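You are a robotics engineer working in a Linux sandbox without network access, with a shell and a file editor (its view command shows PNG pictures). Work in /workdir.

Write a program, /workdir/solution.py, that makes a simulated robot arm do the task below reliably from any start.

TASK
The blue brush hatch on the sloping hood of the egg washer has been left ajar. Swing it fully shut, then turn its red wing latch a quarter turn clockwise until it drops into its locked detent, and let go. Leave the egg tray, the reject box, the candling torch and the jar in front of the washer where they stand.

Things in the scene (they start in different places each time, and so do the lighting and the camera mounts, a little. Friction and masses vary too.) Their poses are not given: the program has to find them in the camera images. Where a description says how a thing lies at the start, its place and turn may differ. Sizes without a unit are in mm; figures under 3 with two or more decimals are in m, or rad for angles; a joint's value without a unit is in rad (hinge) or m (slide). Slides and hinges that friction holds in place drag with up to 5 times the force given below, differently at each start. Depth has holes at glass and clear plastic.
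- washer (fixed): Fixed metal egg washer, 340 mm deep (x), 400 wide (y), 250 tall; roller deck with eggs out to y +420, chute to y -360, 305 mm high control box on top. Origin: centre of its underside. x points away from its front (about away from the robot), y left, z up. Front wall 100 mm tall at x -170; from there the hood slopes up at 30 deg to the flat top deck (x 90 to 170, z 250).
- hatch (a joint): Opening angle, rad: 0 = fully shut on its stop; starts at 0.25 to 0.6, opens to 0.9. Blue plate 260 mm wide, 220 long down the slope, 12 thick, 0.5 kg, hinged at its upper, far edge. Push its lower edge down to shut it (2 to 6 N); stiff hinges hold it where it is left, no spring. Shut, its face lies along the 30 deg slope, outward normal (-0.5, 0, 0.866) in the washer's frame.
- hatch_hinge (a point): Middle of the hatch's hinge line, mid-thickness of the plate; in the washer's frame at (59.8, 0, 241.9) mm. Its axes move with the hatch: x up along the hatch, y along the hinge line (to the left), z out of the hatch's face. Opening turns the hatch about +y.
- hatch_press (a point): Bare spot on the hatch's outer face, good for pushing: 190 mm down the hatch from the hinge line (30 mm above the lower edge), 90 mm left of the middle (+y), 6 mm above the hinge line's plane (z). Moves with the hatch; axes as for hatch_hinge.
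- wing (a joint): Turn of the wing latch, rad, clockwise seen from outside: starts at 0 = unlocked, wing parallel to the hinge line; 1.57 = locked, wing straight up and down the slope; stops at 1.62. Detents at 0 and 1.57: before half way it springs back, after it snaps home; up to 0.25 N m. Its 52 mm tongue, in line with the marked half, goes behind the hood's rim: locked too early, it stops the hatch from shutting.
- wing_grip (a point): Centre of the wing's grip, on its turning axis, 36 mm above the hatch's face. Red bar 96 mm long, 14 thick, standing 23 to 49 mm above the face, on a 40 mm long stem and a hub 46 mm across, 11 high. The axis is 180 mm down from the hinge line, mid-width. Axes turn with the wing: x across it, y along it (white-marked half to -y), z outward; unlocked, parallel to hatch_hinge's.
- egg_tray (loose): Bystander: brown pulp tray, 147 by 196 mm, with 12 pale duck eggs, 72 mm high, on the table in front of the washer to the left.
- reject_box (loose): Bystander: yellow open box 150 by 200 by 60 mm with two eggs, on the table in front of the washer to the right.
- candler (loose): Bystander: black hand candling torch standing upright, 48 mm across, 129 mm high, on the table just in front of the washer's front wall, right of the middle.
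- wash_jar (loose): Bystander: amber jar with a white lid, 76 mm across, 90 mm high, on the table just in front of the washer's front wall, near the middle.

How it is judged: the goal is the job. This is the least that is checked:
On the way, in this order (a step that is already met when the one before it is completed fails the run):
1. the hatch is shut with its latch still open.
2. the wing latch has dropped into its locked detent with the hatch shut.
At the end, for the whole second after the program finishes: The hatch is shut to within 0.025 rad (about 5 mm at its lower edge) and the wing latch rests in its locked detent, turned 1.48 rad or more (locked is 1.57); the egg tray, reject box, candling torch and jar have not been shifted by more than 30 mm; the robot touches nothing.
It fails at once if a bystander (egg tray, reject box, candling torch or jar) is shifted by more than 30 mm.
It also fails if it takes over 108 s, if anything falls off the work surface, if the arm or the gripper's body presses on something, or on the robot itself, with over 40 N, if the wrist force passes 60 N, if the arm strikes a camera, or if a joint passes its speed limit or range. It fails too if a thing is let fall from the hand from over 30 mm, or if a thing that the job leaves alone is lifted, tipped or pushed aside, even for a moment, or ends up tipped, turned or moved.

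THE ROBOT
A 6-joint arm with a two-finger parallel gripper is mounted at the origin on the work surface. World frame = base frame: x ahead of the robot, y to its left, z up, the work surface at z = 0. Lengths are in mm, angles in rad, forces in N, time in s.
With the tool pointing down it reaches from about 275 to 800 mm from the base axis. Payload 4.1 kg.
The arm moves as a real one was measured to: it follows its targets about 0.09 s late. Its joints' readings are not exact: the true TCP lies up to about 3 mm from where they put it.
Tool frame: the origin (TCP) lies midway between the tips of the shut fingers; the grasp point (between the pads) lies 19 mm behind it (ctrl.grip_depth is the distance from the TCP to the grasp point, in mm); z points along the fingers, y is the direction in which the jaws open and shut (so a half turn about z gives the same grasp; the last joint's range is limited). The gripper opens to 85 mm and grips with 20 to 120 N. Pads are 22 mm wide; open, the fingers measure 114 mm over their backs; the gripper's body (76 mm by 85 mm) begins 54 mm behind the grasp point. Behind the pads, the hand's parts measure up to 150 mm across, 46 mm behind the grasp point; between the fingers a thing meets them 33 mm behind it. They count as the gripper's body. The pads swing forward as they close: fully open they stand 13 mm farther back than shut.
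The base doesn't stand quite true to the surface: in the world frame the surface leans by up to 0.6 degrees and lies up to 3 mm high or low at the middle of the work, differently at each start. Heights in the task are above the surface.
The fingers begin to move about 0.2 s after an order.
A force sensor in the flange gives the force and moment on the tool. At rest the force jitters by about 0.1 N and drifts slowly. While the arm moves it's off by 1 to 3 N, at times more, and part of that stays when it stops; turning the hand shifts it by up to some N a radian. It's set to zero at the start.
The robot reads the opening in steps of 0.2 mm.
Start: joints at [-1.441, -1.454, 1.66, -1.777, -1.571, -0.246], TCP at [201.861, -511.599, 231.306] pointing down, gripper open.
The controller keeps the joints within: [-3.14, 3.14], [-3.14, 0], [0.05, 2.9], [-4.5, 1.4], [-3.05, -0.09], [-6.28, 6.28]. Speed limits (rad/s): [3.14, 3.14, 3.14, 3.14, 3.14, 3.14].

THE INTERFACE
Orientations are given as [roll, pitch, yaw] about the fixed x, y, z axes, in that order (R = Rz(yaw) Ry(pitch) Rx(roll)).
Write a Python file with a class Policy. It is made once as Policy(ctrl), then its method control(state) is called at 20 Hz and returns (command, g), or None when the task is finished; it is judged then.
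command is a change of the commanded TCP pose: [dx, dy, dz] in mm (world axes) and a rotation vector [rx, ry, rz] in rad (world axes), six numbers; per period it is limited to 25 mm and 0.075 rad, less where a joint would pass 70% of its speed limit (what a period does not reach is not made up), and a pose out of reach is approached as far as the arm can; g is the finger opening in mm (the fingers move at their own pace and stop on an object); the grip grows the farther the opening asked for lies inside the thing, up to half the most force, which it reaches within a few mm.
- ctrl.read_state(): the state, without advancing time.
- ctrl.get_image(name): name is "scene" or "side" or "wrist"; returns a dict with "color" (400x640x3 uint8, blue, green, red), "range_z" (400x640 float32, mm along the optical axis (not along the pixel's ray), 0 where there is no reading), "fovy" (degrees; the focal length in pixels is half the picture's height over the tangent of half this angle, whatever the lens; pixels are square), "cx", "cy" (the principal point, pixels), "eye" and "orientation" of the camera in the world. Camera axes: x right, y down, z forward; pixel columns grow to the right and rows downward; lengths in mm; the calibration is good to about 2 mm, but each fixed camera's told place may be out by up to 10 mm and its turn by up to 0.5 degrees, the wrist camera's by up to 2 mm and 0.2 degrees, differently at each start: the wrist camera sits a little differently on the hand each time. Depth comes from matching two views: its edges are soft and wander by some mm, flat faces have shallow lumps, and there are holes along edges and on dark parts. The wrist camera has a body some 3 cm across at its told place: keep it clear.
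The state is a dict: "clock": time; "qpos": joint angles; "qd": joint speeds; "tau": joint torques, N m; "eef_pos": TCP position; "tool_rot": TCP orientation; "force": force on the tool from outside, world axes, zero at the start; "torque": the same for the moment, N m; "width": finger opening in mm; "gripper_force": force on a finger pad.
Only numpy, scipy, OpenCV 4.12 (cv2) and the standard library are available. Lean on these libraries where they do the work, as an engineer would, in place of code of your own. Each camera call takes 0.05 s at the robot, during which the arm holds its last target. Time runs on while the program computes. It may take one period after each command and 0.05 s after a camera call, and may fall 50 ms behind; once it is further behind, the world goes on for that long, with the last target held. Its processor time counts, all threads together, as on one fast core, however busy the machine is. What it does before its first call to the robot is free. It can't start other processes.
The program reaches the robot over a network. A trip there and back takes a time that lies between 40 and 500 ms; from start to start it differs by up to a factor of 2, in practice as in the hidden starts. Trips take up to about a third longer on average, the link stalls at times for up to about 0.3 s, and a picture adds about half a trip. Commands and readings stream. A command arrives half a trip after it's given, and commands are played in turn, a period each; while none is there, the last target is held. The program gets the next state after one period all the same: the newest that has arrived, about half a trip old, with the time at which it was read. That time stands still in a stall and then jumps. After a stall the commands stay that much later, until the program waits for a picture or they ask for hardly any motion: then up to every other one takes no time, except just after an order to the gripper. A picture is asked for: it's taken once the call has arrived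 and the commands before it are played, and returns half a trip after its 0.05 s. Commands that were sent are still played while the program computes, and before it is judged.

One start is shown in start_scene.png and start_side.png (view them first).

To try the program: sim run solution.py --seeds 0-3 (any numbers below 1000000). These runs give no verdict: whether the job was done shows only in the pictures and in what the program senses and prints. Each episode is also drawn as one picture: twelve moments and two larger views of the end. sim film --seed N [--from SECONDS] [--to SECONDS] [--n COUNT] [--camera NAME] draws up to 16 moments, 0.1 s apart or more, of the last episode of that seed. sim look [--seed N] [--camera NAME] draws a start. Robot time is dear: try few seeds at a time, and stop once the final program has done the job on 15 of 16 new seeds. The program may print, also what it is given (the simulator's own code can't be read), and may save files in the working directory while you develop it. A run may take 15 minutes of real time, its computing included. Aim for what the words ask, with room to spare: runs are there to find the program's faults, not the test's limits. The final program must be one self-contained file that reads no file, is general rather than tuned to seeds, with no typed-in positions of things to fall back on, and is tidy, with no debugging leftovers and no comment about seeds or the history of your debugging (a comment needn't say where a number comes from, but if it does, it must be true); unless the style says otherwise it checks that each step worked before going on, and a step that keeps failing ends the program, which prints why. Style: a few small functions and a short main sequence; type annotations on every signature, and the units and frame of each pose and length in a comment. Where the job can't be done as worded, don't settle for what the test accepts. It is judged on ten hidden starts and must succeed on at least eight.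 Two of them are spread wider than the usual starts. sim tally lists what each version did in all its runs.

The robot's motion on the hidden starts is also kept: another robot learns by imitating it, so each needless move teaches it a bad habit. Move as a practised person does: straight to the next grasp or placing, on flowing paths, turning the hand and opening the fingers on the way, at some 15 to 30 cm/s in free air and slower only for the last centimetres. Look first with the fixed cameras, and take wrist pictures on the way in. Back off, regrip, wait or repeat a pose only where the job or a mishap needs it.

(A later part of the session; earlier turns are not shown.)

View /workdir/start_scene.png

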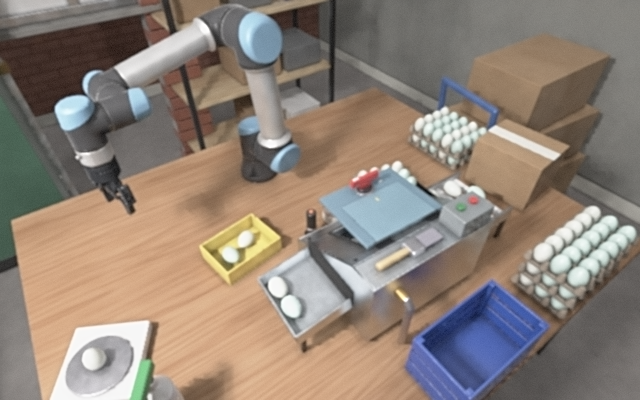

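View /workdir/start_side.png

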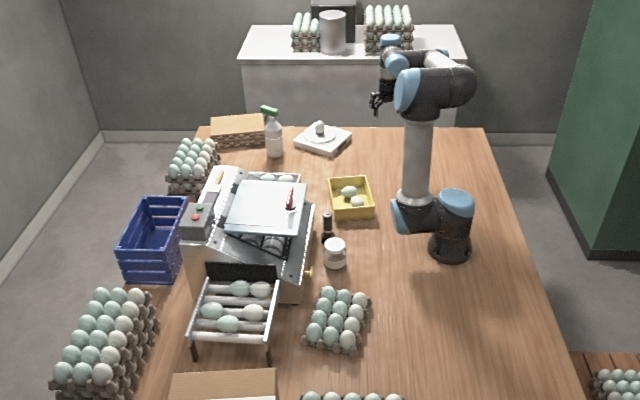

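```bash
cd /workdir; cat > solution.py <<'E'
"""Shut the egg washer's hatch with the fingertips, then lock its wing latch.

Lengths are in mm, angles in rad, forces in N, times in s. A Pose is a 4x4 matrix, in the world
frame unless said otherwise. The face frame lies on the hatch's outer face, on the wing's axis:
x up along the hatch, y to the left along the hinge line, z out of the face.
"""
from typing import Callable, Generator, NamedTuple, Optional, Sequence

import cv2
import numpy as np
from scipy.interpolate import BPoly
from scipy.spatial.transform import Rotation, Slerp

Pose = np.ndarray
Path = Callable[[float], Pose]          # 0..1 -> TCP pose
Command = tuple[np.ndarray, float]      # (TCP change in mm and rad, world axes; opening in mm)
Steps = Generator[Command, None, None]

PERIOD = 0.05                           # s
ATTEMPTS = 3

# The washer; mm, in the face frame unless said otherwise.
SLOPE = np.radians(30)                  # rad, of the hood above the horizontal
HINGE_HEIGHT = 241.9                    # above the work surface
HINGE = np.array([180.0, 0.0, -6.0])
HOOD_BELOW_HINGE = 8.0                  # along the shut hatch's normal
PRESS = np.array([-10.0, 90.0, 0.0])
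PRESS_RADIUS = HINGE[0] - PRESS[0]
LOWER_EDGE = -40.0                      # x
WING_TOP = 49.0                         # z
WING_LENGTH = 96.0
WING_THICKNESS = 14.0
LOCKED = np.pi / 2                      # rad, clockwise

# The hand; TCP places in mm in the face frame.
VIEW = np.array([-10.0, 65.0, 95.0])    # puts the wrist camera over the wing
GRIP = np.array([0.0, 0.0, 20.0])       # pads on the wing, tips clear of the hub
STRADDLE = 40.0                         # mm of opening round the wing
RETREAT = 110.0                         # mm, world z

FREE_SPEED, NEAR_SPEED, TOUCH_SPEED, CREEP_SPEED = 280.0, 150.0, 50.0, 3.0     # mm/s
ACCELERATION = 600.0                    # mm/s^2
TURN_LENGTH = 120.0                     # mm of travel that a rad of turning counts for
STOP_MARGIN = 3.5                       # mm before the hatch's expected stop where creeping starts
STOP_FORCE = 6.0                        # N above the hinges' drag
MAX_FORCE = 45.0                        # N


class StepFailed(Exception):
    """A step did not have the effect it should have."""


class Hatch(NamedTuple):
    shut: Pose          # the face frame when the hatch is shut
    opening: float      # rad
    wing: float         # rad, clockwise from unlocked


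# ---------------------------------------------------------------- geometry

def pose(position: Sequence[float] = (0, 0, 0), rpy: Sequence[float] = (0, 0, 0)) -> Pose:
    """Pose from a position (mm) and roll, pitch, yaw (rad)."""
    result = np.eye(4)
    result[:3, :3] = Rotation.from_euler("xyz", rpy).as_matrix()
    result[:3, 3] = position
    return result


def to_frame(frame: Pose, points: np.ndarray) -> np.ndarray:
    """World points (mm) in the given frame."""
    return (points - frame[:3, 3]) @ frame[:3, :3]


def swung(face: Pose, angle: float) -> Pose:
    """The face frame after the hatch opens by a further angle (rad)."""
    return face @ pose(HINGE, (0, angle, 0)) @ pose(-HINGE)


def hand(face: Pose, place: np.ndarray, turn: float = 0.0) -> Pose:
    """TCP at place (mm, face frame), pointing into the face, jaws across a wing turned by turn."""
    return face @ pose(place, (np.pi, 0, -np.pi / 2 - turn))


def curve(start: Pose, end: Pose, *via: np.ndarray) -> Path:
    """Bezier curve with control points via (mm, world); the hand turns evenly on the way."""
    place = BPoly(np.array([start[:3, 3], *via, end[:3, 3]])[:, None], [0, 1])
    turn = Slerp([0, 1], Rotation.from_matrix([start[:3, :3], end[:3, :3]]))
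    return lambda u: pose(place(u), turn(u).as_euler("xyz"))


# ---------------------------------------------------------------- perception

def point_cloud(image: dict) -> np.ndarray:
    """World point (mm) of each pixel, NaN where there is no depth."""
    depth = np.where(image["range_z"] > 0, image["range_z"], np.nan)
    focal = depth.shape[0] / 2 / np.tan(np.radians(image["fovy"]) / 2)
    row, col = np.indices(depth.shape)
    local = np.dstack([(col - image["cx"]) / focal * depth, (row - image["cy"]) / focal * depth, depth])
    camera = pose(image["eye"], image["orientation"])
    return local @ camera[:3, :3].T + camera[:3, 3]


def require(mask: np.ndarray, count: int, what: str) -> np.ndarray:
    """The mask, provided that it holds at least count pixels."""
    if np.count_nonzero(mask) < count:
        raise StepFailed(f"cannot see {what}")
    return mask


def largest_blob(mask: np.ndarray) -> np.ndarray:
    _, labels, stats, _ = cv2.connectedComponentsWithStats(mask.astype(np.uint8))
    return labels == 1 + stats[1:, cv2.CC_STAT_AREA].argmax()


def fit_plane(points: np.ndarray, tolerance: float) -> tuple[np.ndarray, np.ndarray]:
    """Centre (mm, world) and upward normal of the plane with most points within tolerance (mm)."""
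    rng = np.random.default_rng(0)
    sample, triples = rng.choice(points, 400), rng.choice(points, (150, 3))
    normals = np.cross(triples[:, 1] - triples[:, 0], triples[:, 2] - triples[:, 0])
    normals /= np.linalg.norm(normals, axis=1, keepdims=True) + 1e-9
    support = (abs(sample @ normals.T - (normals * triples[:, 0]).sum(1)) < tolerance).sum(0)
    best = np.argmax(support * (abs(normals[:, 2]) > 0.7))
    centre, normal = triples[best, 0], normals[best]
    for _ in range(3):
        inliers = points[abs((points - centre) @ normal) < tolerance]
        centre, normal = inliers.mean(0), np.linalg.eigh(np.cov(inliers.T))[1][:, 0]
    return centre, normal * np.sign(normal[2])


def plane_frame(origin: np.ndarray, normal: np.ndarray, left: np.ndarray) -> Pose:
    """Frame at origin (mm, world) with z along normal and y as near as can be to left."""
    up = np.cross(left, normal)
    up /= np.linalg.norm(up)
    frame = pose(origin)
    frame[:3, :3] = np.column_stack([up, np.cross(normal, up), normal])
    return frame


def find_face(image: dict) -> Pose:
    """Rough face frame from a fixed camera: the plate under the largest red thing at hood height."""
    cloud = point_cloud(image)
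    hue, saturation, _ = cv2.split(cv2.cvtColor(image["color"], cv2.COLOR_BGR2HSV))
    red = ((hue < 6) | (hue > 168)) & (saturation > 60)
    in_reach = (cloud[..., 0] > 0) & (np.hypot(cloud[..., 0], cloud[..., 1]) < 800)
    red &= in_reach & (abs(cloud[..., 2] - HINGE_HEIGHT - 30) < 110)
    wing = np.median(cloud[largest_blob(require(red, 30, "the red wing"))], axis=0)

    distance = np.linalg.norm(cloud - wing, axis=2)
    centre, normal = fit_plane(cloud[require(distance < 130, 500, "the hatch")], 4.0)
    flat = (abs((cloud - centre) @ normal) < 6) & (distance < 165)
    flat = cv2.morphologyEx(flat.astype(np.uint8), cv2.MORPH_OPEN, np.ones((3, 3)))
    plate = cloud[largest_blob(require(flat, 500, "the hatch"))]
    yaw = np.radians((cv2.minAreaRect(plate[:, :2].astype(np.float32))[2] + 45) % 90 - 45)
    face = plane_frame(centre, normal, np.array([-np.sin(yaw), np.cos(yaw), 0]))
    low, high = np.percentile(to_frame(face, plate), [0.3, 99.7], axis=0)
    if not 200 < high[1] - low[1] < 300:
        raise StepFailed("the plate under the red wing is not as wide as the hatch")
    face = face @ pose((low[0] - LOWER_EDGE, (low[1] + high[1]) / 2, 0))
    face[2, 3] += HINGE_HEIGHT - (face @ pose(HINGE))[2, 3]
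    return face


def measure_face(cloud: np.ndarray, guess: Pose) -> tuple[Pose, float]:
    """Face frame (with the guess's heading) and the wing's turn in it, from wrist camera points."""
    x, y, z = to_frame(guess, cloud).T
    # The strip along the lower edge lies clear of the hatch's raised panel and the hub.
    strip = (abs(z) < 20) & (x > -32) & (x < 20) & (abs(y) > 40) & (abs(y) < 120)
    panel = (abs(z) < 20) & (x > 40) & (x < 150) & (abs(y) < 95)
    _, normal = fit_plane(cloud[require(panel, 300, "the hatch's panel")], 1.2)
    height = cloud @ normal - np.median(cloud[require(strip, 300, "the hatch's face")] @ normal)

    top = require((abs(height - WING_TOP) < 8) & (np.hypot(x, y) < 80), 200, "the wing")
    foot = cloud[top] - np.outer(height[top], normal)
    face = plane_frame(foot.mean(0), normal, guess[:3, 1])
    outline = to_frame(face, foot)
    along = np.linalg.eigh(np.cov(outline.T))[1][:, 2]
    ends = np.percentile(outline @ along, [0.3, 99.7])
    if abs(np.ptp(ends) - WING_LENGTH) > 10:
        raise StepFailed("cannot see the whole wing")
    turn = (np.arctan2(along[0], along[1]) + np.pi / 4) % np.pi - np.pi / 4
    return face @ pose(along * ends.mean()), turn


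def measure_opening(cloud: np.ndarray, face: Pose) -> float:
    """Angle (rad) between the hatch and the hood that shows round it."""
    rough = SLOPE - np.arcsin(face[2, 0])
    x, y, z = to_frame(swung(face, -rough) @ pose(HINGE), cloud).T
    z = z + HOOD_BELOW_HINGE
    rim = ((abs(y) > 140) | (x < -228)) & (abs(y) < 190) & (x > -260) & (x < -80)
    hood = require(rim & (abs(z) < 6), 100, "the hood")
    return rough + np.median(z[hood] / x[hood])


def measure_hatch(image: dict, guess: Pose, unlocked: bool) -> Hatch:
    """The hatch from a wrist picture. A wing known to be unlocked gives the hinge line's heading."""
    cloud = point_cloud(image)[image["range_z"] > 0][::2]
    face = guess
    for _ in range(2):
        face, turn = measure_face(cloud, face)
        if unlocked:
            face, turn = face @ pose(rpy=(0, 0, -turn)), 0.0
    opening = measure_opening(cloud, face)
    return Hatch(swung(face, -opening), opening, turn)


# ---------------------------------------------------------------- motion

class Arm:
    """The commanded TCP pose and finger opening (mm), and the newest reading."""

    def __init__(self, state: dict) -> None:
        self.state = state
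        self.target = pose(state["eef_pos"], state["tool_rot"])
        self.opening = float(state["width"])

    def step(self, target: Pose) -> Command:
        shift = target[:3, 3] - self.target[:3, 3]
        turn = Rotation.from_matrix(target[:3, :3] @ self.target[:3, :3].T).as_rotvec()
        self.target = target
        return np.concatenate([shift, turn]), self.opening

    def hold(self, seconds: float) -> Steps:
        for _ in range(round(seconds / PERIOD)):
            yield self.step(self.target)

    def follow(self, path: Path, speed: float, enter: float = 0.0, leave: float = 0.0) -> Steps:
        """Run along path at up to speed, entering and leaving it at the speeds given (mm/s)."""
        u = (1 - np.cos(np.linspace(0, np.pi, 31))) / 2
        poses = np.array([path(value) for value in u])
        turns = Rotation.from_matrix(poses[:, :3, :3])
        lengths = np.maximum(np.linalg.norm(np.diff(poses[:, :3, 3], axis=0), axis=1),
                             TURN_LENGTH * (turns[1:] * turns[:-1].inv()).magnitude()) + 1e-6
        done = np.r_[0, np.cumsum(lengths)]
        speeds = np.minimum(speed, np.sqrt(np.minimum(enter ** 2 + 2 * ACCELERATION * done,
                                                      leave ** 2 + 2 * ACCELERATION * (done[-1] - done))))
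        times = np.r_[0, np.cumsum(2 * lengths / (speeds[1:] + speeds[:-1]))]
        for time in np.linspace(0, times[-1], int(np.ceil(times[-1] / PERIOD)) + 1)[1:]:
            yield self.step(path(np.interp(time, times, u)))

    def guarded(self, steps: Steps, doing: str) -> Steps:
        """Pass steps on as long as the force on the tool stays moderate."""
        for command in steps:
            yield command
            if np.linalg.norm(self.state["force"]) > MAX_FORCE:
                raise StepFailed(f"too much force while {doing}")


# ---------------------------------------------------------------- the job

def approach(arm: Arm, face: Pose) -> Steps:
    """Arc over the wing to the viewing place, shutting the fingers on the way."""
    view = hand(face, VIEW)
    start, end = arm.target[:3, 3], view[:3, 3]
    via = [np.r_[(start + share * (end - start))[:2], end[2] + 25] for share in (0.3, 0.8)]
    arm.opening = 0.0
    yield from arm.follow(curve(arm.target, view, *via), FREE_SPEED)


def shut_hatch(arm: Arm, hatch: Hatch) -> Steps:
    """Push the hatch round its hinge with the fingertips until its stop is felt."""
    def pressing(gap: float) -> Pose:
        """TCP on the press spot when that is gap (mm of arc) from shut."""
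        return hand(swung(hatch.shut, gap / PRESS_RADIUS), PRESS)

    gap = hatch.opening * PRESS_RADIUS
    above, touched = gap + 2 * STOP_MARGIN, max(gap - STOP_MARGIN, STOP_MARGIN)
    arm.opening = 0.0
    yield from arm.follow(curve(arm.target, pressing(above), pressing(above + 45)[:3, 3]),
                          NEAR_SPEED, leave=TOUCH_SPEED)
    yield from arm.follow(curve(arm.target, pressing(touched)), TOUCH_SPEED, TOUCH_SPEED, TOUCH_SPEED)
    swing = arm.follow(lambda u: pressing(touched + u * (STOP_MARGIN - touched)),
                       NEAR_SPEED, TOUCH_SPEED, CREEP_SPEED)
    yield from arm.guarded(swing, "pushing the hatch")

    drag = np.inf
    for gap in np.arange(STOP_MARGIN, -2 * STOP_MARGIN, -CREEP_SPEED * PERIOD):
        yield arm.step(pressing(gap))
        push = arm.state["force"] @ hatch.shut[:3, 2]
        drag = min(drag, push)
        if push > drag + STOP_FORCE:
            return
    raise StepFailed("the hatch did not meet its stop")


def lock_wing(arm: Arm, hatch: Hatch) -> Steps:
    """Slide the opening fingers along the wing to its middle, grip it and turn it home."""
    grip = hand(hatch.shut, GRIP, hatch.wing)
    lifted = hand(hatch.shut, PRESS + (0, 0, GRIP[2] + 5))[:3, 3]
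    arm.opening = STRADDLE
    yield from arm.follow(curve(arm.target, grip, lifted, lifted), 80.0)
    arm.opening = WING_THICKNESS - 3
    yield from arm.hold(1.5)
    if abs(arm.state["width"] - WING_THICKNESS) > 2:
        raise StepFailed("the fingers did not close on the wing")
    turn = arm.follow(curve(grip, hand(hatch.shut, GRIP, LOCKED)), NEAR_SPEED)
    yield from arm.guarded(turn, "turning the wing")


def let_go(arm: Arm) -> Steps:
    """Open the fingers and rise straight up, which brings the wing into the wrist camera's view."""
    arm.opening = STRADDLE
    yield from arm.hold(0.4)
    yield from arm.follow(curve(arm.target, pose((0, 0, RETREAT)) @ arm.target), FREE_SPEED)


class Policy:
    def __init__(self, ctrl: object) -> None:
        self.ctrl = ctrl
        self.arm = Arm(ctrl.read_state())
        self.steps = self.job()

    def control(self, state: dict) -> Optional[Command]:
        self.arm.state = state
        return next(self.steps, None)

    def job(self) -> Steps:
        arm = self.arm
        try:
            face = find_face(self.ctrl.get_image("scene"))
            yield from approach(arm, face)
            hatch = measure_hatch(self.ctrl.get_image("wrist"), face, True)
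            yield from shut_hatch(arm, hatch)
            yield from lock_wing(arm, hatch)
            yield from let_go(arm)
            hatch = measure_hatch(self.ctrl.get_image("wrist"), hatch.shut, False)
        except StepFailed as failure:
            print(failure)
E
cat > dbg_tail.py <<'E'

import pickle
_L={'log':[],'img':[],'hatch':[]}
_mh=measure_hatch
def measure_hatch(*a,**k):
    h=_mh(*a,**k); _L['hatch'].append(tuple(h)); print('hatch',h.shut[:3,3].round(1),'yaw %.1f open %.4f wing %.3f'%(np.degrees(np.arctan2(-h.shut[0,1],h.shut[1,1])),h.opening,h.wing)); return h
class _C:
    def __init__(s,c): s.c=c
    def read_state(s): return s.c.read_state()
    def get_image(s,n):
        i=s.c.get_image(n); _L['img'].append(i); return i
_P=Policy
class Policy(_P):
    def __init__(s,c): super().__init__(_C(c))
    def control(s,st):
        r=super().control(st); g=s.steps; n=[]
        while g is not None: n.append(g.__name__); g=g.gi_yieldfrom
        _L['log'].append((st,s.arm.target,s.arm.opening,'/'.join(n[1:])))
        if r is None:
            f='data/r_%d.pkl'%int(_L['img'][0]['eye'][0]*1000); print(f); pickle.dump(_L,open(f,'wb'))
        return r
E
cat > lg.py <<'E'
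import pickle,sys,numpy as np
np.set_printoptions(precision=1,suppress=True,floatmode='fixed',linewidth=200)
L=pickle.load(open(sys.argv[1],'rb')); S=L['hatch'][0][0]; R=S[:3,:3]; k=int(sys.argv[3]) if len(sys.argv)>3 else 1
for i,(st,T,g,n) in enumerate(L['log']):
    if any(a in n for a in sys.argv[2].split(',')) and i%k==0: print(i,'%.2f'%st['clock'],n[-12:],(T[:3,3]-S[:3,3])@R,(st['eef_pos']-S[:3,3])@R,'F',st['force']@R,'Tz %.2f q6 %.2f g %.0f w %.1f gf %.0f'%(st['torque']@R[:,2],st['qpos'][5],g,st['width'],st['gripper_force']))
E
cat solution.py dbg_tail.py > dbg.py; sim run dbg.py --seeds 2; python3 lg.py data/r_1130749.pkl shut,lock,let
```

```text
seed 2: ran (15.51 s)
  peaks (forces smoothed over 0.04 s; joint_speed as a share of its limit): {'wrist_N': 50.94, 'joint_speed': 0.49}
  printed:
    hatch [507.9 -21.3 157.5] yaw -5.2 open 0.4590 wing 0.000
    hatch [511.5 -20.7 158.5] yaw -5.2 open 0.0041 wing 1.572
    data/r_1130749.pkl
seed 2 drawn, picture: /workdir/pics/film_13_2.png
1 run
56 3.12 hatch/follow [ 56.2  67.1 164.0] [ 44.3  18.4 181.0] F [-0.5 -0.7 -0.2] Tz 0.01 q6 1.31 g 0 w 0.0 gf 0
57 3.70 hatch/follow [ 55.6  68.1 162.3] [ 56.4  66.8 164.7] F [ 0.1 -1.5  0.8] Tz 0.01 q6 1.49 g 0 w 0.0 gf 0
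58 3.74 hatch/follow [ 54.5  69.8 159.4] [ 56.4  66.7 164.7] F [ 0.3 -1.6  0.5] Tz 0.03 q6 1.49 g 0 w 0.0 gf 0
59 3.79 hatch/follow [ 52.9  72.1 155.2] [ 56.4  66.7 164.7] F [ 0.2 -1.5  0.6] Tz 0.03 q6 1.49 g 0 w 0.0 gf 0
60 3.86 hatch/follow [ 50.7  74.8 149.8] [ 56.4  66.7 164.7] F [ 0.3 -1.7  0.7] Tz 0.05 q6 1.49 g 0 w 0.0 gf 0
61 3.90 hatch/follow [ 48.1  77.6 143.7] [ 56.4  66.7 164.7] F [ 0.2 -1.6  0.7] Tz 0.03 q6 1.49 g 0 w 0.0 gf 0
62 3.93 hatch/follow [ 45.2  80.2 137.5] [ 56.4  66.7 164.7] F [ 0.1 -1.5  0.6] Tz 0.03 q6 1.49 g 0 w 0.0 gf 0
63 3.98 hatch/follow [ 42.1  82.5 131.3] [ 56.5  66.7 164.7] F [ 0.2 -1.6  0.9] Tz 0.01 q6 1.49 g 0 w 0.0 gf 0
64 3.99 hatch/follow [ 38.8  84.6 125.1] [ 56.4  66.7 164.7] F [ 0.2 -1.7  0.7] Tz 0.02 q6 1.49 g 0 w 0.0 gf 0
65 4.04 hatch/follow [ 35.3  86.3 118.9] [ 56.4  66.9 164.4] F [ 0.6 -2.0  0.9] Tz 0.04 q6 1.49 g 0 w 0.0 gf 0
66 4.15 hatch/follow [ 31.6  87.7 112.8] [ 55.1  69.0 160.7] F [-0.4 -1.8  1.3] Tz 0.04 q6 1.50 g 0 w 0.0 gf 0
67 4.19 hatch/follow [ 27.7  88.7 106.7] [ 54.1  70.5 157.9] F [ 0.0 -1.0  2.0] Tz 0.04 q6 1.50 g 0 w 0.0 gf 0
68 4.24 hatch/follow [ 23.8  89.4 100.8] [ 52.4  72.9 153.5] F [ 0.1 -1.2  1.1] Tz 0.03 q6 1.50 g 0 w 0.0 gf 0
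69 4.29 hatch/follow [20.3 89.8 95.9] [ 50.0  75.5 148.1] F [ 0.1 -0.4  0.2] Tz 0.02 q6 1.51 g 0 w 0.0 gf 0
70 4.35 hatch/follow [17.6 90.0 92.2] [ 46.9  78.6 141.1] F [-0.2 -0.6  0.3] Tz 0.02 q6 1.51 g 0 w 0.0 gf 0
71 4.41 hatch/follow [15.7 90.0 89.7] [ 43.3  81.5 133.9] F [ 0.1 -0.5  0.5] Tz -0.01 q6 1.52 g 0 w 0.0 gf 0
72 4.46 hatch/follow [14.7 90.0 87.8] [ 40.1  83.7 127.7] F [-0.0 -0.1  0.8] Tz -0.01 q6 1.52 g 0 w 0.0 gf 0
73 4.51 hatch/follow [13.7 90.0 86.0] [ 36.7  85.5 121.5] F [-0.9 -0.4  1.7] Tz 0.01 q6 1.52 g 0 w 0.0 gf 0
74 4.56 hatch/follow [12.7 90.0 84.1] [ 33.1  87.0 115.3] F [ 0.6 -0.2  0.2] Tz -0.00 q6 1.52 g 0 w 0.0 gf 0
75 4.59 hatch/follow [11.7 90.0 82.3] [ 30.5  87.8 111.2] F [-0.1 -0.5  0.3] Tz 0.00 q6 1.53 g 0 w 0.0 gf 0
76 4.64 hatch/follow [10.7 90.0 80.5] [ 26.7  88.8 105.2] F [ 0.4 -1.0  0.3] Tz 0.00 q6 1.53 g 0 w 0.0 gf 0
77 4.68 atch/guarded [ 9.3 90.0 77.7] [ 23.5  89.4 100.6] F [-0.1 -1.5  0.8] Tz -0.00 q6 1.53 g 0 w 0.0 gf 0
78 4.72 atch/guarded [ 7.4 90.0 73.8] [20.7 89.7 96.6] F [ 0.3 -0.6 -0.6] Tz -0.01 q6 1.53 g 0 w 0.0 gf 0
79 4.77 atch/guarded [ 5.1 90.0 68.5] [18.4 89.9 93.5] F [-0.2 -0.4 -0.8] Tz 0.01 q6 1.53 g 0 w 0.0 gf 0
80 4.85 atch/guarded [ 2.5 90.0 62.1] [15.5 90.0 88.9] F [ 0.2 -0.6 -0.4] Tz 0.02 q6 1.52 g 0 w 0.0 gf 0
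81 4.90 atch/guarded [ 0.1 90.0 55.4] [14.4 89.9 86.9] F [-0.1 -1.1  0.1] Tz 0.02 q6 1.52 g 0 w 0.0 gf 0
82 4.95 atch/guarded [-2.1 90.0 48.7] [13.3 90.0 85.1] F [-0.3 -0.8  0.2] Tz 0.01 q6 1.52 g 0 w 0.0 gf 0
83 5.01 atch/guarded [-4.0 90.0 41.8] [12.2 90.0 83.0] F [ 0.2 -0.7  0.4] Tz -0.01 q6 1.52 g 0 w 0.0 gf 0
84 5.06 atch/guarded [-5.6 90.0 34.9] [11.3 90.0 81.4] F [ 1.0 -0.9  2.3] Tz 0.01 q6 1.52 g 0 w 0.0 gf 1
85 5.11 atch/guarded [-7.0 90.0 27.9] [10.4 90.0 79.5] F [-0.6 -1.5  3.9] Tz 0.01 q6 1.52 g 0 w 0.0 gf 1
86 5.15 atch/guarded [-8.2 90.0 21.0] [ 9.3 90.0 77.0] F [-0.9 -1.5  4.7] Tz 0.01 q6 1.52 g 0 w 0.0 gf 1
87 5.20 atch/guarded [-8.9 90.0 14.9] [ 7.5 90.0 72.8] F [-1.6 -0.9  4.2] Tz 0.03 q6 1.52 g 0 w 0.0 gf 1
88 5.24 atch/guarded [-9.4 90.0 10.0] [ 5.6 90.0 68.4] F [-1.5 -0.8  4.7] Tz 0.04 q6 1.52 g 0 w 0.0 gf 2
89 5.29 atch/guarded [-9.7 90.0  6.5] [ 3.2 90.0 62.3] F [-0.9 -0.5  2.7] Tz 0.05 q6 1.52 g 0 w 0.0 gf 1
90 5.35 atch/guarded [-9.8 90.0  4.3] [ 0.6 89.9 55.3] F [-0.8 -1.2  4.5] Tz 0.08 q6 1.52 g 0 w 0.0 gf 1
91 5.40 atch/guarded [-9.9 90.0  3.5] [-1.4 89.9 48.9] F [-0.5 -0.9  4.3] Tz 0.09 q6 1.52 g 0 w 0.0 gf 1
92 5.45 shut_hatch [-9.9 90.0  3.5] [-3.3 89.9 42.1] F [-0.9 -2.3  3.2] Tz 0.07 q6 1.52 g 0 w 0.0 gf 1
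93 5.47 shut_hatch [-9.9 90.0  3.3] [-4.2 89.9 38.7] F [-0.6 -2.4  3.7] Tz 0.09 q6 1.52 g 0 w 0.0 gf 1
94 5.51 shut_hatch [-9.9 90.0  3.2] [-5.3 89.9 34.1] F [-1.9 -2.3  4.3] Tz 0.09 q6 1.52 g 0 w 0.0 gf 1
95 5.57 shut_hatch [-9.9 90.0  3.0] [-6.9 89.9 25.9] F [-0.6 -1.6  4.1] Tz 0.08 q6 1.52 g 0 w 0.0 gf 1
96 5.62 shut_hatch [-9.9 90.0  2.9] [-7.9 89.8 19.4] F [ 1.0 -2.5  3.4] Tz 0.07 q6 1.52 g 0 w 0.0 gf 1
97 5.71 shut_hatch [-9.9 90.0  2.7] [-9.2 89.9 10.1] F [ 2.3 -2.2  2.8] Tz 0.05 q6 1.52 g 0 w -0.0 gf 1
98 5.75 shut_hatch [-9.9 90.0  2.6] [-9.5 89.9  7.3] F [ 1.4 -2.0  2.8] Tz 0.04 q6 1.52 g 0 w -0.0 gf 1
99 5.80 shut_hatch [-9.9 90.0  2.4] [-9.8 89.9  5.0] F [ 1.5 -1.4  3.2] Tz 0.03 q6 1.52 g 0 w -0.0 gf 1
100 5.86 shut_hatch [-9.9 90.0  2.3] [-9.8 89.9  3.9] F [ 0.7 -1.9  3.7] Tz 0.01 q6 1.52 g 0 w -0.0 gf 1
101 5.91 shut_hatch [-9.9 90.0  2.1] [-9.7 89.9  3.6] F [ 0.3 -1.3  3.9] Tz 0.03 q6 1.52 g 0 w -0.0 gf 1
102 5.96 shut_hatch [-9.9 90.0  2.0] [-9.8 89.9  3.4] F [-0.4 -1.3  4.1] Tz 0.00 q6 1.52 g 0 w -0.0 gf 1
103 5.99 shut_hatch [-9.9 90.0  1.8] [-9.7 89.9  3.4] F [-0.4 -1.4  4.2] Tz 0.03 q6 1.52 g 0 w -0.0 gf 1
104 6.04 shut_hatch [-9.9 90.0  1.7] [-9.7 89.9  3.3] F [-0.5 -1.1  3.8] Tz 0.03 q6 1.52 g 0 w -0.0 gf 1
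105 6.09 shut_hatch [-9.9 90.0  1.5] [-9.7 89.9  3.1] F [-0.9 -1.0  4.0] Tz -0.00 q6 1.52 g 0 w -0.0 gf 1
106 6.14 shut_hatch [-10.0  90.0   1.4] [-9.7 89.9  3.0] F [-0.8 -1.3  4.0] Tz 0.01 q6 1.52 g 0 w -0.0 gf 1
107 6.18 shut_hatch [-10.0  90.0   1.2] [-9.8 89.9  2.9] F [-0.7 -1.2  3.9] Tz 0.01 q6 1.52 g 0 w -0.0 gf 1
108 6.24 shut_hatch [-10.0  90.0   1.1] [-9.8 89.9  2.7] F [-0.5 -1.5  3.8] Tz 0.01 q6 1.52 g 0 w -0.0 gf 1
109 6.29 shut_hatch [-10.0  90.0   0.9] [-9.8 89.9  2.5] F [-0.4 -1.6  3.9] Tz 0.03 q6 1.52 g 0 w -0.0 gf 1
110 6.35 shut_hatch [-10.0  90.0   0.8] [-9.8 89.9  2.3] F [-0.3 -1.5  3.7] Tz 0.03 q6 1.52 g 0 w -0.0 gf 1
111 6.40 shut_hatch [-10.0  90.0   0.6] [-9.8 89.9  2.2] F [-0.6 -1.9  3.7] Tz 0.02 q6 1.52 g 0 w -0.0 gf 1
112 6.45 shut_hatch [-10.0  90.0   0.5] [-9.8 89.9  2.1] F [-0.5 -1.8  3.8] Tz 0.03 q6 1.52 g 0 w -0.0 gf 1
113 6.51 shut_hatch [-10.0  90.0   0.3] [-9.8 89.9  1.9] F [-0.8 -1.9  3.9] Tz 0.01 q6 1.52 g 0 w -0.0 gf 1
114 6.56 shut_hatch [-10.0  90.0   0.2] [-9.8 89.9  1.7] F [-0.7 -1.9  3.5] Tz 0.03 q6 1.52 g 0 w -0.0 gf 1
115 6.59 shut_hatch [-10.0  90.0   0.0] [-9.8 89.9  1.6] F [-0.8 -1.7  3.8] Tz 0.02 q6 1.52 g 0 w -0.0 gf 1
116 6.64 shut_hatch [-10.0  90.0  -0.1] [-9.8 89.9  1.5] F [-0.9 -1.7  3.8] Tz 0.03 q6 1.52 g 0 w -0.0 gf 1
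117 6.66 shut_hatch [-10.0  90.0  -0.3] [-9.8 89.9  1.4] F [-0.9 -1.9  3.8] Tz 0.03 q6 1.52 g 0 w -0.0 gf 1
118 6.71 shut_hatch [-10.0  90.0  -0.4] [-9.8 89.9  1.3] F [-0.7 -1.9  3.3] Tz 0.03 q6 1.52 g 0 w -0.0 gf 1
119 6.80 shut_hatch [-10.0  90.0  -0.6] [-9.8 89.9  1.0] F [-0.5 -1.7  3.1] Tz 0.02 q6 1.52 g 0 w -0.0 gf 1
120 6.83 shut_hatch [-10.0  90.0  -0.7] [-9.8 89.9  0.9] F [-0.5 -1.7  3.7] Tz 0.00 q6 1.52 g 0 w -0.0 gf 1
121 6.88 shut_hatch [-10.0  90.0  -0.9] [-9.8 89.9  0.8] F [-0.3 -1.6  3.4] Tz 0.01 q6 1.52 g 0 w -0.0 gf 1
122 6.93 shut_hatch [-10.0  90.0  -1.0] [-9.9 89.9  0.6] F [-0.5 -1.7  3.7] Tz 0.03 q6 1.52 g 0 w -0.0 gf 1
123 7.00 shut_hatch [-10.0  90.0  -1.2] [-9.8 89.9  0.4] F [-0.5 -1.6  3.6] Tz 0.02 q6 1.52 g 0 w -0.0 gf 1
124 7.05 shut_hatch [-10.0  90.0  -1.3] [-9.9 89.9  0.2] F [-0.7 -1.9  3.8] Tz 0.01 q6 1.52 g 0 w -0.0 gf 1
125 7.10 shut_hatch [-10.0  90.0  -1.5] [-9.9 89.9  0.1] F [-1.0 -1.8  3.9] Tz 0.02 q6 1.52 g 0 w -0.0 gf 1
126 7.14 shut_hatch [-10.0  90.0  -1.6] [-9.9 89.9 -0.0] F [-0.3 -1.5  3.8] Tz 0.00 q6 1.52 g 0 w -0.0 gf 1
127 7.19 shut_hatch [-10.0  90.0  -1.8] [-9.9 89.9 -0.2] F [-0.5 -1.7  3.9] Tz 0.02 q6 1.52 g 0 w -0.0 gf 1
128 7.26 shut_hatch [-10.1  90.0  -1.9] [-9.9 89.9 -0.4] F [-1.1 -1.8  4.1] Tz 0.02 q6 1.52 g 0 w -0.0 gf 1
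129 7.30 shut_hatch [-10.1  90.0  -2.1] [-9.9 89.9 -0.5] F [-1.0 -1.7  4.1] Tz 0.01 q6 1.52 g 0 w -0.0 gf 1
130 7.35 shut_hatch [-10.1  90.0  -2.2] [-9.9 89.9 -0.6] F [-1.3 -1.4  4.1] Tz 0.02 q6 1.52 g 0 w -0.0 gf 1
131 7.41 shut_hatch [-10.1  90.0  -2.4] [-9.9 89.9 -0.8] F [-1.1 -1.2  4.4] Tz 0.02 q6 1.52 g 0 w -0.0 gf 1
132 7.46 shut_hatch [-10.1  90.0  -2.5] [-9.9 89.9 -1.0] F [-1.1 -1.2  4.0] Tz 0.01 q6 1.52 g 0 w -0.0 gf 1
133 7.50 shut_hatch [-10.1  90.0  -2.7] [-9.9 89.9 -1.1] F [-1.2 -1.5  4.1] Tz 0.03 q6 1.52 g 0 w -0.0 gf 1
134 7.55 shut_hatch [-10.1  90.0  -2.8] [-9.9 89.9 -1.2] F [-1.1 -1.6  4.1] Tz 0.01 q6 1.52 g 0 w -0.0 gf 1
135 7.60 shut_hatch [-10.1  90.0  -3.0] [-9.9 89.9 -1.4] F [-1.2 -1.5  4.2] Tz 0.02 q6 1.52 g 0 w -0.0 gf 1
136 7.66 _wing/follow [-10.1  90.0  -2.2] [-9.9 89.9 -1.5] F [-4.4 -1.8 12.6] Tz 0.01 q6 1.52 g 40 w 0.0 gf 6
137 7.71 _wing/follow [-10.1  90.0   0.1] [-9.9 89.9 -1.6] F [-7.2 -2.2 17.8] Tz 0.01 q6 1.52 g 40 w 0.0 gf 8
138 7.75 _wing/follow [-10.0  89.9   3.7] [-9.8 89.9 -1.6] F [-9.0 -2.5 22.0] Tz -0.00 q6 1.52 g 40 w 0.0 gf 11
139 7.80 _wing/follow [-10.0  89.7   7.7] [-9.8 89.9 -1.6] F [-11.0  -2.8  27.3] Tz -0.01 q6 1.52 g 40 w 0.0 gf 13
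140 7.82 _wing/follow [-9.9 89.1 11.6] [-9.8 89.9 -1.7] F [-11.5  -2.7  29.0] Tz 0.01 q6 1.52 g 40 w 0.0 gf 14
141 7.87 _wing/follow [-9.8 87.6 15.3] [-9.8 89.9 -1.7] F [-14.0  -3.1  34.2] Tz 0.00 q6 1.52 g 40 w 0.0 gf 17
142 7.95 _wing/follow [-9.5 84.9 18.2] [-9.8 89.9 -1.8] F [-17.5  -3.8  42.9] Tz -0.00 q6 1.52 g 40 w 0.0 gf 21
143 7.97 _wing/follow [-9.1 81.4 20.0] [-9.7 89.9 -1.8] F [-18.5  -4.1  45.5] Tz -0.02 q6 1.53 g 40 w 0.0 gf 22
144 8.03 _wing/follow [-8.6 77.7 21.1] [-9.7 89.9 -1.9] F [-20.5  -4.4  50.4] Tz -0.01 q6 1.53 g 40 w 0.0 gf 25
145 8.10 _wing/follow [-8.2 73.8 21.8] [-9.9 90.0 -1.5] F [-6.5 -3.2 16.8] Tz 0.00 q6 1.52 g 40 w 0.0 gf 8
146 8.16 _wing/follow [-7.8 69.8 22.2] [-10.1  90.0  -0.2] F [-0.6 -0.9  0.1] Tz 0.01 q6 1.52 g 40 w 0.0 gf 0
147 8.21 _wing/follow [-7.3 65.9 22.4] [-10.2  89.9   2.5] F [-0.9 -0.6 -0.2] Tz 0.01 q6 1.52 g 40 w 0.5 gf 0
148 8.26 _wing/follow [-6.9 61.9 22.5] [-10.1  89.7   6.1] F [-1.0 -0.5 -0.0] Tz 0.01 q6 1.52 g 40 w 7.1 gf 0
149 8.30 _wing/follow [-6.4 57.9 22.5] [-10.0  89.3   9.3] F [-0.7  0.2  0.5] Tz 0.01 q6 1.52 g 40 w 13.3 gf 0
150 8.35 _wing/follow [-6.0 54.0 22.5] [-9.8 88.2 13.1] F [-0.3 -0.0  0.9] Tz 0.02 q6 1.52 g 40 w 20.7 gf 0
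151 8.38 _wing/follow [-5.6 50.0 22.4] [-9.6 87.0 15.3] F [-0.1 -0.2  1.1] Tz 0.01 q6 1.52 g 40 w 25.8 gf 0
152 8.41 _wing/follow [-5.1 46.0 22.3] [-9.5 85.7 16.8] F [ 0.3 -0.2  0.7] Tz 0.00 q6 1.51 g 40 w 29.6 gf 0
153 8.46 _wing/follow [-4.7 42.1 22.1] [-9.1 82.7 19.1] F [ 0.6 -0.5 -0.1] Tz -0.00 q6 1.50 g 40 w 37.1 gf 0
154 8.55 _wing/follow [-4.2 38.1 22.0] [-8.3 76.0 21.4] F [-0.8 -0.6  0.2] Tz 0.03 q6 1.49 g 40 w 40.0 gf 0
155 8.58 _wing/follow [-3.8 34.2 21.8] [-8.1 73.4 21.8] F [-1.1 -0.9 -0.2] Tz 0.02 q6 1.48 g 40 w 40.0 gf 0
156 8.66 _wing/follow [-3.4 30.2 21.6] [-7.4 67.5 22.3] F [-0.2 -0.5  0.3] Tz 0.02 q6 1.47 g 40 w 40.0 gf 0
157 8.71 _wing/follow [-2.9 26.3 21.4] [-7.0 63.5 22.5] F [-0.9 -0.8 -0.2] Tz 0.02 q6 1.46 g 40 w 40.0 gf 0
158 8.72 _wing/follow [-2.5 22.3 21.2] [-6.9 62.9 22.5] F [-0.7 -0.9 -0.1] Tz 0.02 q6 1.45 g 40 w 40.0 gf 0
159 8.76 _wing/follow [-2.0 18.3 21.0] [-6.6 59.5 22.5] F [-0.6 -0.8 -0.1] Tz 0.01 q6 1.45 g 40 w 40.0 gf 0
160 8.86 _wing/follow [-1.6 14.4 20.8] [-5.7 51.6 22.4] F [-0.3 -0.6  0.9] Tz 0.01 q6 1.43 g 40 w 40.0 gf 0
161 8.91 _wing/follow [-1.2 10.4 20.6] [-5.3 47.7 22.3] F [-0.3 -0.8  0.3] Tz 0.02 q6 1.42 g 40 w 40.0 gf 0
162 8.96 _wing/follow [-0.7  6.4 20.4] [-4.8 43.7 22.2] F [-1.1 -0.3  0.3] Tz 0.01 q6 1.41 g 40 w 40.0 gf 0
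163 9.00 _wing/follow [-0.3  3.0 20.2] [-4.5 40.4 22.1] F [-0.7 -0.6  1.0] Tz 0.02 q6 1.40 g 40 w 40.0 gf 0
164 9.05 _wing/follow [-0.1  0.7 20.0] [-4.0 36.4 21.9] F [-0.3 -0.9  0.8] Tz 0.01 q6 1.39 g 40 w 40.0 gf 0
165 9.05 _wing/follow [-0.0 -0.0 20.0] [-4.0 36.4 21.9] F [-0.3 -0.9  0.8] Tz 0.01 q6 1.39 g 40 w 40.0 gf 0
166 9.10 ck_wing/hold [-0.0 -0.0 20.0] [-3.6 32.5 21.7] F [-0.3 -0.3  0.9] Tz -0.00 q6 1.38 g 11 w 40.0 gf 0
167 9.21 ck_wing/hold [-0.0 -0.0 20.0] [-2.7 23.9 21.3] F [-0.7 -0.9 -0.2] Tz 0.03 q6 1.36 g 11 w 40.0 gf 0
168 9.26 ck_wing/hold [-0.0 -0.0 20.0] [-2.2 19.9 21.1] F [-0.5 -0.4 -0.3] Tz 0.02 q6 1.35 g 11 w 40.0 gf 0
169 9.31 ck_wing/hold [-0.0 -0.0 20.0] [-1.8 15.9 20.9] F [-0.4 -0.5  0.5] Tz 0.01 q6 1.34 g 11 w 40.0 gf 0
170 9.36 ck_wing/hold [-0.0 -0.0 20.0] [-1.3 12.0 20.7] F [ 0.3 -0.1  1.2] Tz 0.00 q6 1.33 g 11 w 40.0 gf 0
171 9.40 ck_wing/hold [-0.0 -0.0 20.0] [-1.0  8.7 20.5] F [-0.6 -0.6  0.8] Tz 0.01 q6 1.32 g 11 w 40.0 gf 0
172 9.45 ck_wing/hold [-0.0 -0.0 20.0] [-0.6  5.1 20.3] F [-0.3 -1.4  0.9] Tz 0.02 q6 1.31 g 11 w 40.0 gf 0
173 9.50 ck_wing/hold [-0.0 -0.0 20.0] [-0.3  2.3 20.1] F [-0.5 -1.7  0.4] Tz 0.02 q6 1.30 g 11 w 40.0 gf 0
174 9.54 ck_wing/hold [-0.0 -0.0 20.0] [-0.1  0.9 20.1] F [-0.8 -2.0  0.5] Tz 0.03 q6 1.30 g 11 w 40.0 gf 0
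175 9.54 ck_wing/hold [-0.0 -0.0 20.0] [-0.1  0.9 20.1] F [-0.8 -2.0  0.5] Tz 0.03 q6 1.30 g 11 w 40.0 gf 0
176 9.59 ck_wing/hold [-0.0 -0.0 20.0] [-0.0  0.2 20.0] F [-0.8 -1.3  1.1] Tz 0.00 q6 1.30 g 11 w 40.0 gf 0
177 9.62 ck_wing/hold [-0.0 -0.0 20.0] [ 0.0  0.0 20.0] F [-0.8 -0.9  1.1] Tz 0.01 q6 1.30 g 11 w 40.0 gf 0
178 9.74 ck_wing/hold [-0.0 -0.0 20.0] [-0.0 -0.0 20.0] F [-0.4 -0.8  0.9] Tz 0.02 q6 1.30 g 11 w 35.4 gf 0
179 9.79 ck_wing/hold [-0.0 -0.0 20.0] [ 0.0 -0.0 20.0] F [-0.4 -0.7  1.3] Tz -0.00 q6 1.30 g 11 w 27.9 gf 0
180 9.85 ck_wing/hold [-0.0 -0.0 20.0] [ 0.0 -0.0 20.0] F [-0.6 -0.9  1.2] Tz 0.01 q6 1.30 g 11 w 19.2 gf 0
181 9.90 ck_wing/hold [-0.0 -0.0 20.0] [ 1.8 -0.1 20.7] F [ 23.0  -1.2 -16.0] Tz 0.09 q6 1.30 g 11 w 12.9 gf 62
182 9.95 ck_wing/hold [-0.0 -0.0 20.0] [ 1.8 -0.1 20.7] F [ 20.6  -0.4 -12.4] Tz 0.09 q6 1.30 g 11 w 12.9 gf 62
183 9.98 ck_wing/hold [-0.0 -0.0 20.0] [ 1.8 -0.1 20.7] F [ 20.5  -0.7 -12.3] Tz 0.10 q6 1.30 g 11 w 12.9 gf 62
184 10.03 ck_wing/hold [-0.0 -0.0 20.0] [ 1.8 -0.0 20.7] F [ 20.8  -0.8 -12.0] Tz 0.10 q6 1.30 g 11 w 12.9 gf 62
185 10.07 ck_wing/hold [-0.0 -0.0 20.0] [ 1.8 -0.1 20.7] F [ 20.5  -0.9 -12.5] Tz 0.09 q6 1.30 g 11 w 12.9 gf 62
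186 10.12 ck_wing/hold [-0.0 -0.0 20.0] [ 1.8 -0.1 20.7] F [ 20.8  -0.9 -12.1] Tz 0.08 q6 1.30 g 11 w 12.9 gf 62
187 10.21 ck_wing/hold [-0.0 -0.0 20.0] [ 1.8 -0.1 20.7] F [ 20.5  -0.8 -12.3] Tz 0.11 q6 1.30 g 11 w 12.9 gf 62
188 10.25 ck_wing/hold [-0.0 -0.0 20.0] [ 1.8 -0.1 20.7] F [ 20.6  -0.9 -12.5] Tz 0.07 q6 1.30 g 11 w 12.9 gf 62
189 10.29 ck_wing/hold [-0.0 -0.0 20.0] [ 1.8 -0.1 20.7] F [ 20.5  -0.8 -12.6] Tz 0.10 q6 1.30 g 11 w 12.9 gf 62
190 10.34 ck_wing/hold [-0.0 -0.0 20.0] [ 1.8 -0.1 20.7] F [ 20.6  -0.9 -12.0] Tz 0.10 q6 1.30 g 11 w 12.9 gf 62
191 10.40 ck_wing/hold [-0.0 -0.0 20.0] [ 1.8 -0.1 20.7] F [ 20.5  -0.7 -12.3] Tz 0.08 q6 1.30 g 11 w 12.9 gf 62
192 10.45 ck_wing/hold [-0.0 -0.0 20.0] [ 1.8 -0.1 20.7] F [ 20.5  -0.7 -12.4] Tz 0.09 q6 1.30 g 11 w 12.9 gf 62
193 10.51 ck_wing/hold [-0.0 -0.0 20.0] [ 1.8 -0.1 20.7] F [ 20.8  -0.7 -12.3] Tz 0.08 q6 1.30 g 11 w 12.9 gf 62
194 10.54 ck_wing/hold [-0.0 -0.0 20.0] [ 1.8 -0.1 20.7] F [ 20.6  -0.8 -12.4] Tz 0.10 q6 1.30 g 11 w 12.9 gf 62
195 10.54 ck_wing/hold [-0.0 -0.0 20.0] [ 1.8 -0.1 20.7] F [ 20.6  -0.8 -12.4] Tz 0.10 q6 1.30 g 11 w 12.9 gf 62
196 10.59 wing/guarded [-0.0 -0.0 20.0] [ 1.8 -0.1 20.7] F [ 20.8  -0.9 -12.2] Tz 0.08 q6 1.30 g 11 w 12.9 gf 62
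197 10.69 wing/guarded [-0.0 -0.0 20.0] [ 1.8 -0.1 20.7] F [ 21.0  -0.8 -12.2] Tz 0.08 q6 1.30 g 11 w 12.9 gf 62
198 10.76 wing/guarded [-0.0 -0.0 20.0] [ 1.8 -0.1 20.7] F [ 20.5  -0.5 -12.4] Tz 0.09 q6 1.30 g 11 w 12.9 gf 62
199 10.79 wing/guarded [-0.0 -0.0 20.0] [ 1.8 -0.1 20.7] F [ 20.6  -0.8 -12.3] Tz 0.10 q6 1.30 g 11 w 12.9 gf 62
200 10.82 wing/guarded [ 0.0  0.0 20.0] [ 1.8 -0.1 20.7] F [ 20.8  -0.9 -12.5] Tz 0.09 q6 1.30 g 11 w 12.9 gf 62
201 10.87 wing/guarded [-0.0 -0.0 20.0] [ 1.8 -0.1 20.7] F [ 20.5  -0.8 -12.5] Tz 0.08 q6 1.30 g 11 w 12.9 gf 62
202 10.93 wing/guarded [ 0.0  0.0 20.0] [ 1.8 -0.1 20.7] F [ 20.8  -1.0 -12.3] Tz 0.10 q6 1.30 g 11 w 12.9 gf 62
203 11.01 wing/guarded [-0.0 -0.0 20.0] [ 1.8 -0.1 20.7] F [ 20.8  -0.9 -12.1] Tz 0.10 q6 1.30 g 11 w 12.9 gf 62
204 11.05 wing/guarded [-0.0 -0.0 20.0] [ 1.8 -0.1 20.7] F [ 20.9  -0.6 -12.7] Tz 0.15 q6 1.30 g 11 w 12.9 gf 62
205 11.10 wing/guarded [-0.0 -0.0 20.0] [ 1.8 -0.1 20.7] F [ 21.3  -0.5 -12.9] Tz 0.25 q6 1.31 g 11 w 12.9 gf 62
206 11.13 wing/guarded [-0.0 -0.0 20.0] [ 1.8 -0.1 20.7] F [ 21.7  -0.3 -13.2] Tz 0.27 q6 1.32 g 11 w 12.9 gf 62
207 11.18 wing/guarded [-0.0 -0.0 20.0] [ 1.8 -0.0 20.7] F [ 22.4  -0.6 -13.7] Tz 0.30 q6 1.35 g 11 w 12.9 gf 62
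208 11.22 wing/guarded [-0.0 -0.0 20.0] [ 1.9 -0.0 20.7] F [ 23.1  -0.9 -13.7] Tz 0.31 q6 1.38 g 11 w 12.9 gf 62
209 11.28 wing/guarded [-0.0 -0.0 20.0] [ 1.9 -0.0 20.7] F [ 24.1   0.4 -14.2] Tz 0.29 q6 1.42 g 11 w 12.9 gf 62
210 11.35 wing/guarded [-0.0 -0.0 20.0] [ 2.0 -0.0 20.7] F [ 24.5  -0.9 -17.4] Tz 0.29 q6 1.50 g 11 w 12.9 gf 62
211 11.41 wing/guarded [-0.0 -0.0 20.0] [ 2.1 -0.0 20.7] F [ 26.8  -1.2 -18.0] Tz 0.30 q6 1.57 g 11 w 12.9 gf 61
212 11.46 wing/guarded [-0.0 -0.0 20.0] [ 2.1 -0.0 20.7] F [ 26.9  -0.9 -18.6] Tz 0.28 q6 1.63 g 11 w 12.9 gf 61
213 11.51 wing/guarded [-0.0 -0.0 20.0] [ 2.2 -0.1 20.8] F [ 27.6  -1.3 -19.4] Tz 0.30 q6 1.69 g 11 w 12.9 gf 61
214 11.55 wing/guarded [-0.0 -0.0 20.0] [ 2.2 -0.1 20.8] F [ 28.0  -1.4 -18.9] Tz 0.28 q6 1.75 g 11 w 12.9 gf 61
215 11.60 wing/guarded [-0.0 -0.0 20.0] [ 2.3 -0.1 20.8] F [ 28.2  -1.5 -19.5] Tz 0.27 q6 1.81 g 11 w 12.9 gf 61
216 11.64 wing/guarded [-0.0 -0.0 20.0] [ 2.4 -0.1 20.8] F [ 28.7  -1.9 -20.0] Tz 0.27 q6 1.86 g 11 w 12.9 gf 61
217 11.69 wing/guarded [-0.0 -0.0 20.0] [ 2.4 -0.2 20.9] F [ 29.5  -2.8 -19.9] Tz 0.24 q6 1.92 g 11 w 12.9 gf 61
218 11.75 wing/guarded [-0.0 -0.0 20.0] [ 2.5 -0.2 20.9] F [ 31.0  -2.3 -19.8] Tz 0.21 q6 1.99 g 11 w 12.9 gf 61
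219 11.80 wing/guarded [-0.0 -0.0 20.0] [ 2.6 -0.3 20.9] F [ 30.7  -2.6 -19.0] Tz 0.19 q6 2.05 g 11 w 12.9 gf 61
220 11.85 wing/guarded [-0.0 -0.0 20.0] [ 2.6 -0.3 21.0] F [ 31.4  -3.8 -20.1] Tz 0.20 q6 2.11 g 11 w 12.9 gf 61
221 11.90 wing/guarded [-0.0 -0.0 20.0] [ 2.7 -0.3 21.0] F [ 31.4  -4.1 -19.5] Tz 0.16 q6 2.17 g 11 w 12.9 gf 61
222 11.95 wing/guarded [-0.0 -0.0 20.0] [ 2.7 -0.4 21.0] F [ 32.4  -4.2 -19.3] Tz 0.15 q6 2.23 g 11 w 12.9 gf 61
223 11.99 wing/guarded [-0.0 -0.0 20.0] [ 2.8 -0.4 21.0] F [ 32.1  -4.6 -19.4] Tz 0.14 q6 2.28 g 11 w 12.9 gf 61
224 12.06 wing/guarded [-0.0 -0.0 20.0] [ 2.8 -0.5 21.1] F [ 31.7  -5.5 -20.6] Tz 0.14 q6 2.36 g 11 w 12.9 gf 61
225 12.11 wing/guarded [-0.0 -0.0 20.0] [ 2.9 -0.5 21.1] F [ 31.6  -5.4 -20.6] Tz 0.11 q6 2.42 g 11 w 12.9 gf 61
226 12.15 wing/guarded [-0.0 -0.0 20.0] [ 2.9 -0.6 21.1] F [ 32.5  -5.3 -20.4] Tz 0.08 q6 2.47 g 11 w 12.9 gf 61
227 12.20 let_go/hold [-0.0 -0.0 20.0] [ 3.0 -0.6 21.1] F [ 32.8  -7.3 -20.3] Tz 0.07 q6 2.54 g 40 w 12.9 gf 61
228 12.24 let_go/hold [-0.0 -0.0 20.0] [ 3.0 -0.7 21.2] F [ 32.6  -7.3 -20.9] Tz 0.06 q6 2.59 g 40 w 12.9 gf 61
229 12.30 let_go/hold [-0.0 -0.0 20.0] [ 3.0 -0.8 21.2] F [ 33.2  -7.6 -20.0] Tz 0.06 q6 2.65 g 40 w 12.9 gf 61
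230 12.35 let_go/hold [-0.0 -0.0 20.0] [ 3.1 -0.8 21.2] F [ 33.2  -8.2 -20.0] Tz 0.03 q6 2.71 g 40 w 12.9 gf 61
231 12.39 let_go/hold [-0.0 -0.0 20.0] [ 3.1 -0.8 21.2] F [ 32.6  -8.7 -19.8] Tz 0.01 q6 2.75 g 40 w 12.9 gf 61
232 12.44 let_go/hold [-0.0 -0.0 20.0] [ 3.1 -0.9 21.2] F [ 33.1  -9.1 -20.2] Tz 0.01 q6 2.79 g 40 w 12.9 gf 61
233 12.49 let_go/hold [-0.0 -0.0 20.0] [ 3.1 -0.9 21.2] F [ 32.5 -10.0 -20.5] Tz 0.01 q6 2.83 g 40 w 12.9 gf 61
234 12.53 let_go/hold [-0.0 -0.0 20.0] [ 3.1 -1.0 21.2] F [ 32.5  -9.7 -20.1] Tz 0.01 q6 2.85 g 40 w 12.9 gf 61
235 12.57 et_go/follow [ 0.4  0.0 20.7] [ 3.1 -1.0 21.2] F [ 32.5  -9.4 -20.2] Tz 0.03 q6 2.86 g 40 w 12.9 gf 61
236 12.64 et_go/follow [ 1.4  0.0 22.4] [ 3.1 -1.0 21.2] F [ 32.2 -10.1 -19.5] Tz 0.11 q6 2.87 g 40 w 12.9 gf 61
237 12.69 et_go/follow [ 3.1  0.0 25.4] [ 3.1 -1.0 21.2] F [ 32.4 -10.0 -19.6] Tz 0.13 q6 2.87 g 40 w 12.9 gf 61
238 12.76 et_go/follow [ 5.4  0.1 29.4] [ 2.7 -1.0 21.1] F [-3.4 -1.1  1.6] Tz 0.04 q6 2.87 g 40 w 15.5 gf 0
239 12.79 et_go/follow [ 8.5  0.1 34.7] [ 0.9 -0.4 20.4] F [-3.6 -0.0  0.1] Tz 0.04 q6 2.87 g 40 w 20.1 gf 0
240 12.84 et_go/follow [12.2  0.2 41.2] [ 0.1 -0.1 20.0] F [-2.6 -0.8  1.0] Tz 0.05 q6 2.87 g 40 w 27.5 gf 0
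241 12.91 et_go/follow [16.6  0.3 48.8] [ 0.0 -0.1 20.0] F [-2.5 -1.0  1.1] Tz 0.06 q6 2.87 g 40 w 37.6 gf 0
242 12.96 et_go/follow [21.7  0.4 57.6] [ 0.0 -0.0 20.0] F [-2.2 -1.1  0.9] Tz 0.04 q6 2.87 g 40 w 40.0 gf 0
243 13.01 et_go/follow [27.5  0.4 67.6] [ 0.1 -0.0 20.2] F [-2.7 -1.0  0.7] Tz 0.04 q6 2.87 g 40 w 40.0 gf 0
244 13.03 et_go/follow [33.2  0.5 77.6] [ 0.2 -0.0 20.5] F [-2.8 -1.0  0.1] Tz 0.03 q6 2.87 g 40 w 40.0 gf 0
245 13.04 et_go/follow [38.3  0.6 86.4] [ 0.2  0.0 20.6] F [-2.7 -0.9  0.3] Tz 0.04 q6 2.87 g 40 w 40.0 gf 0
246 13.09 et_go/follow [42.7  0.7 94.1] [ 1.0  0.0 21.9] F [-2.7 -0.9  0.2] Tz 0.03 q6 2.87 g 40 w 40.0 gf 0
247 13.19 et_go/follow [ 46.5   0.8 100.5] [ 4.5  0.1 28.0] F [-3.1 -1.4 -0.5] Tz 0.03 q6 2.87 g 40 w 40.0 gf 0
248 13.26 et_go/follow [ 49.5   0.8 105.9] [ 8.3  0.1 34.6] F [-2.8  0.5  0.6] Tz 0.04 q6 2.87 g 40 w 40.0 gf 0
249 13.30 et_go/follow [ 51.9   0.8 109.9] [11.4  0.2 39.9] F [-2.9 -0.1  0.3] Tz 0.04 q6 2.87 g 40 w 40.0 gf 0
250 13.35 et_go/follow [ 53.6   0.9 112.9] [15.6  0.2 47.2] F [-3.1 -0.9 -1.2] Tz 0.04 q6 2.87 g 40 w 40.0 gf 0
251 13.38 et_go/follow [ 54.6   0.9 114.6] [18.1  0.3 51.3] F [-2.5 -1.2 -0.8] Tz 0.03 q6 2.87 g 40 w 40.0 gf 0
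252 13.43 et_go/follow [ 55.0   0.9 115.3] [23.3  0.3 60.3] F [-3.0 -1.2  0.0] Tz 0.05 q6 2.87 g 40 w 40.0 gf 0
```

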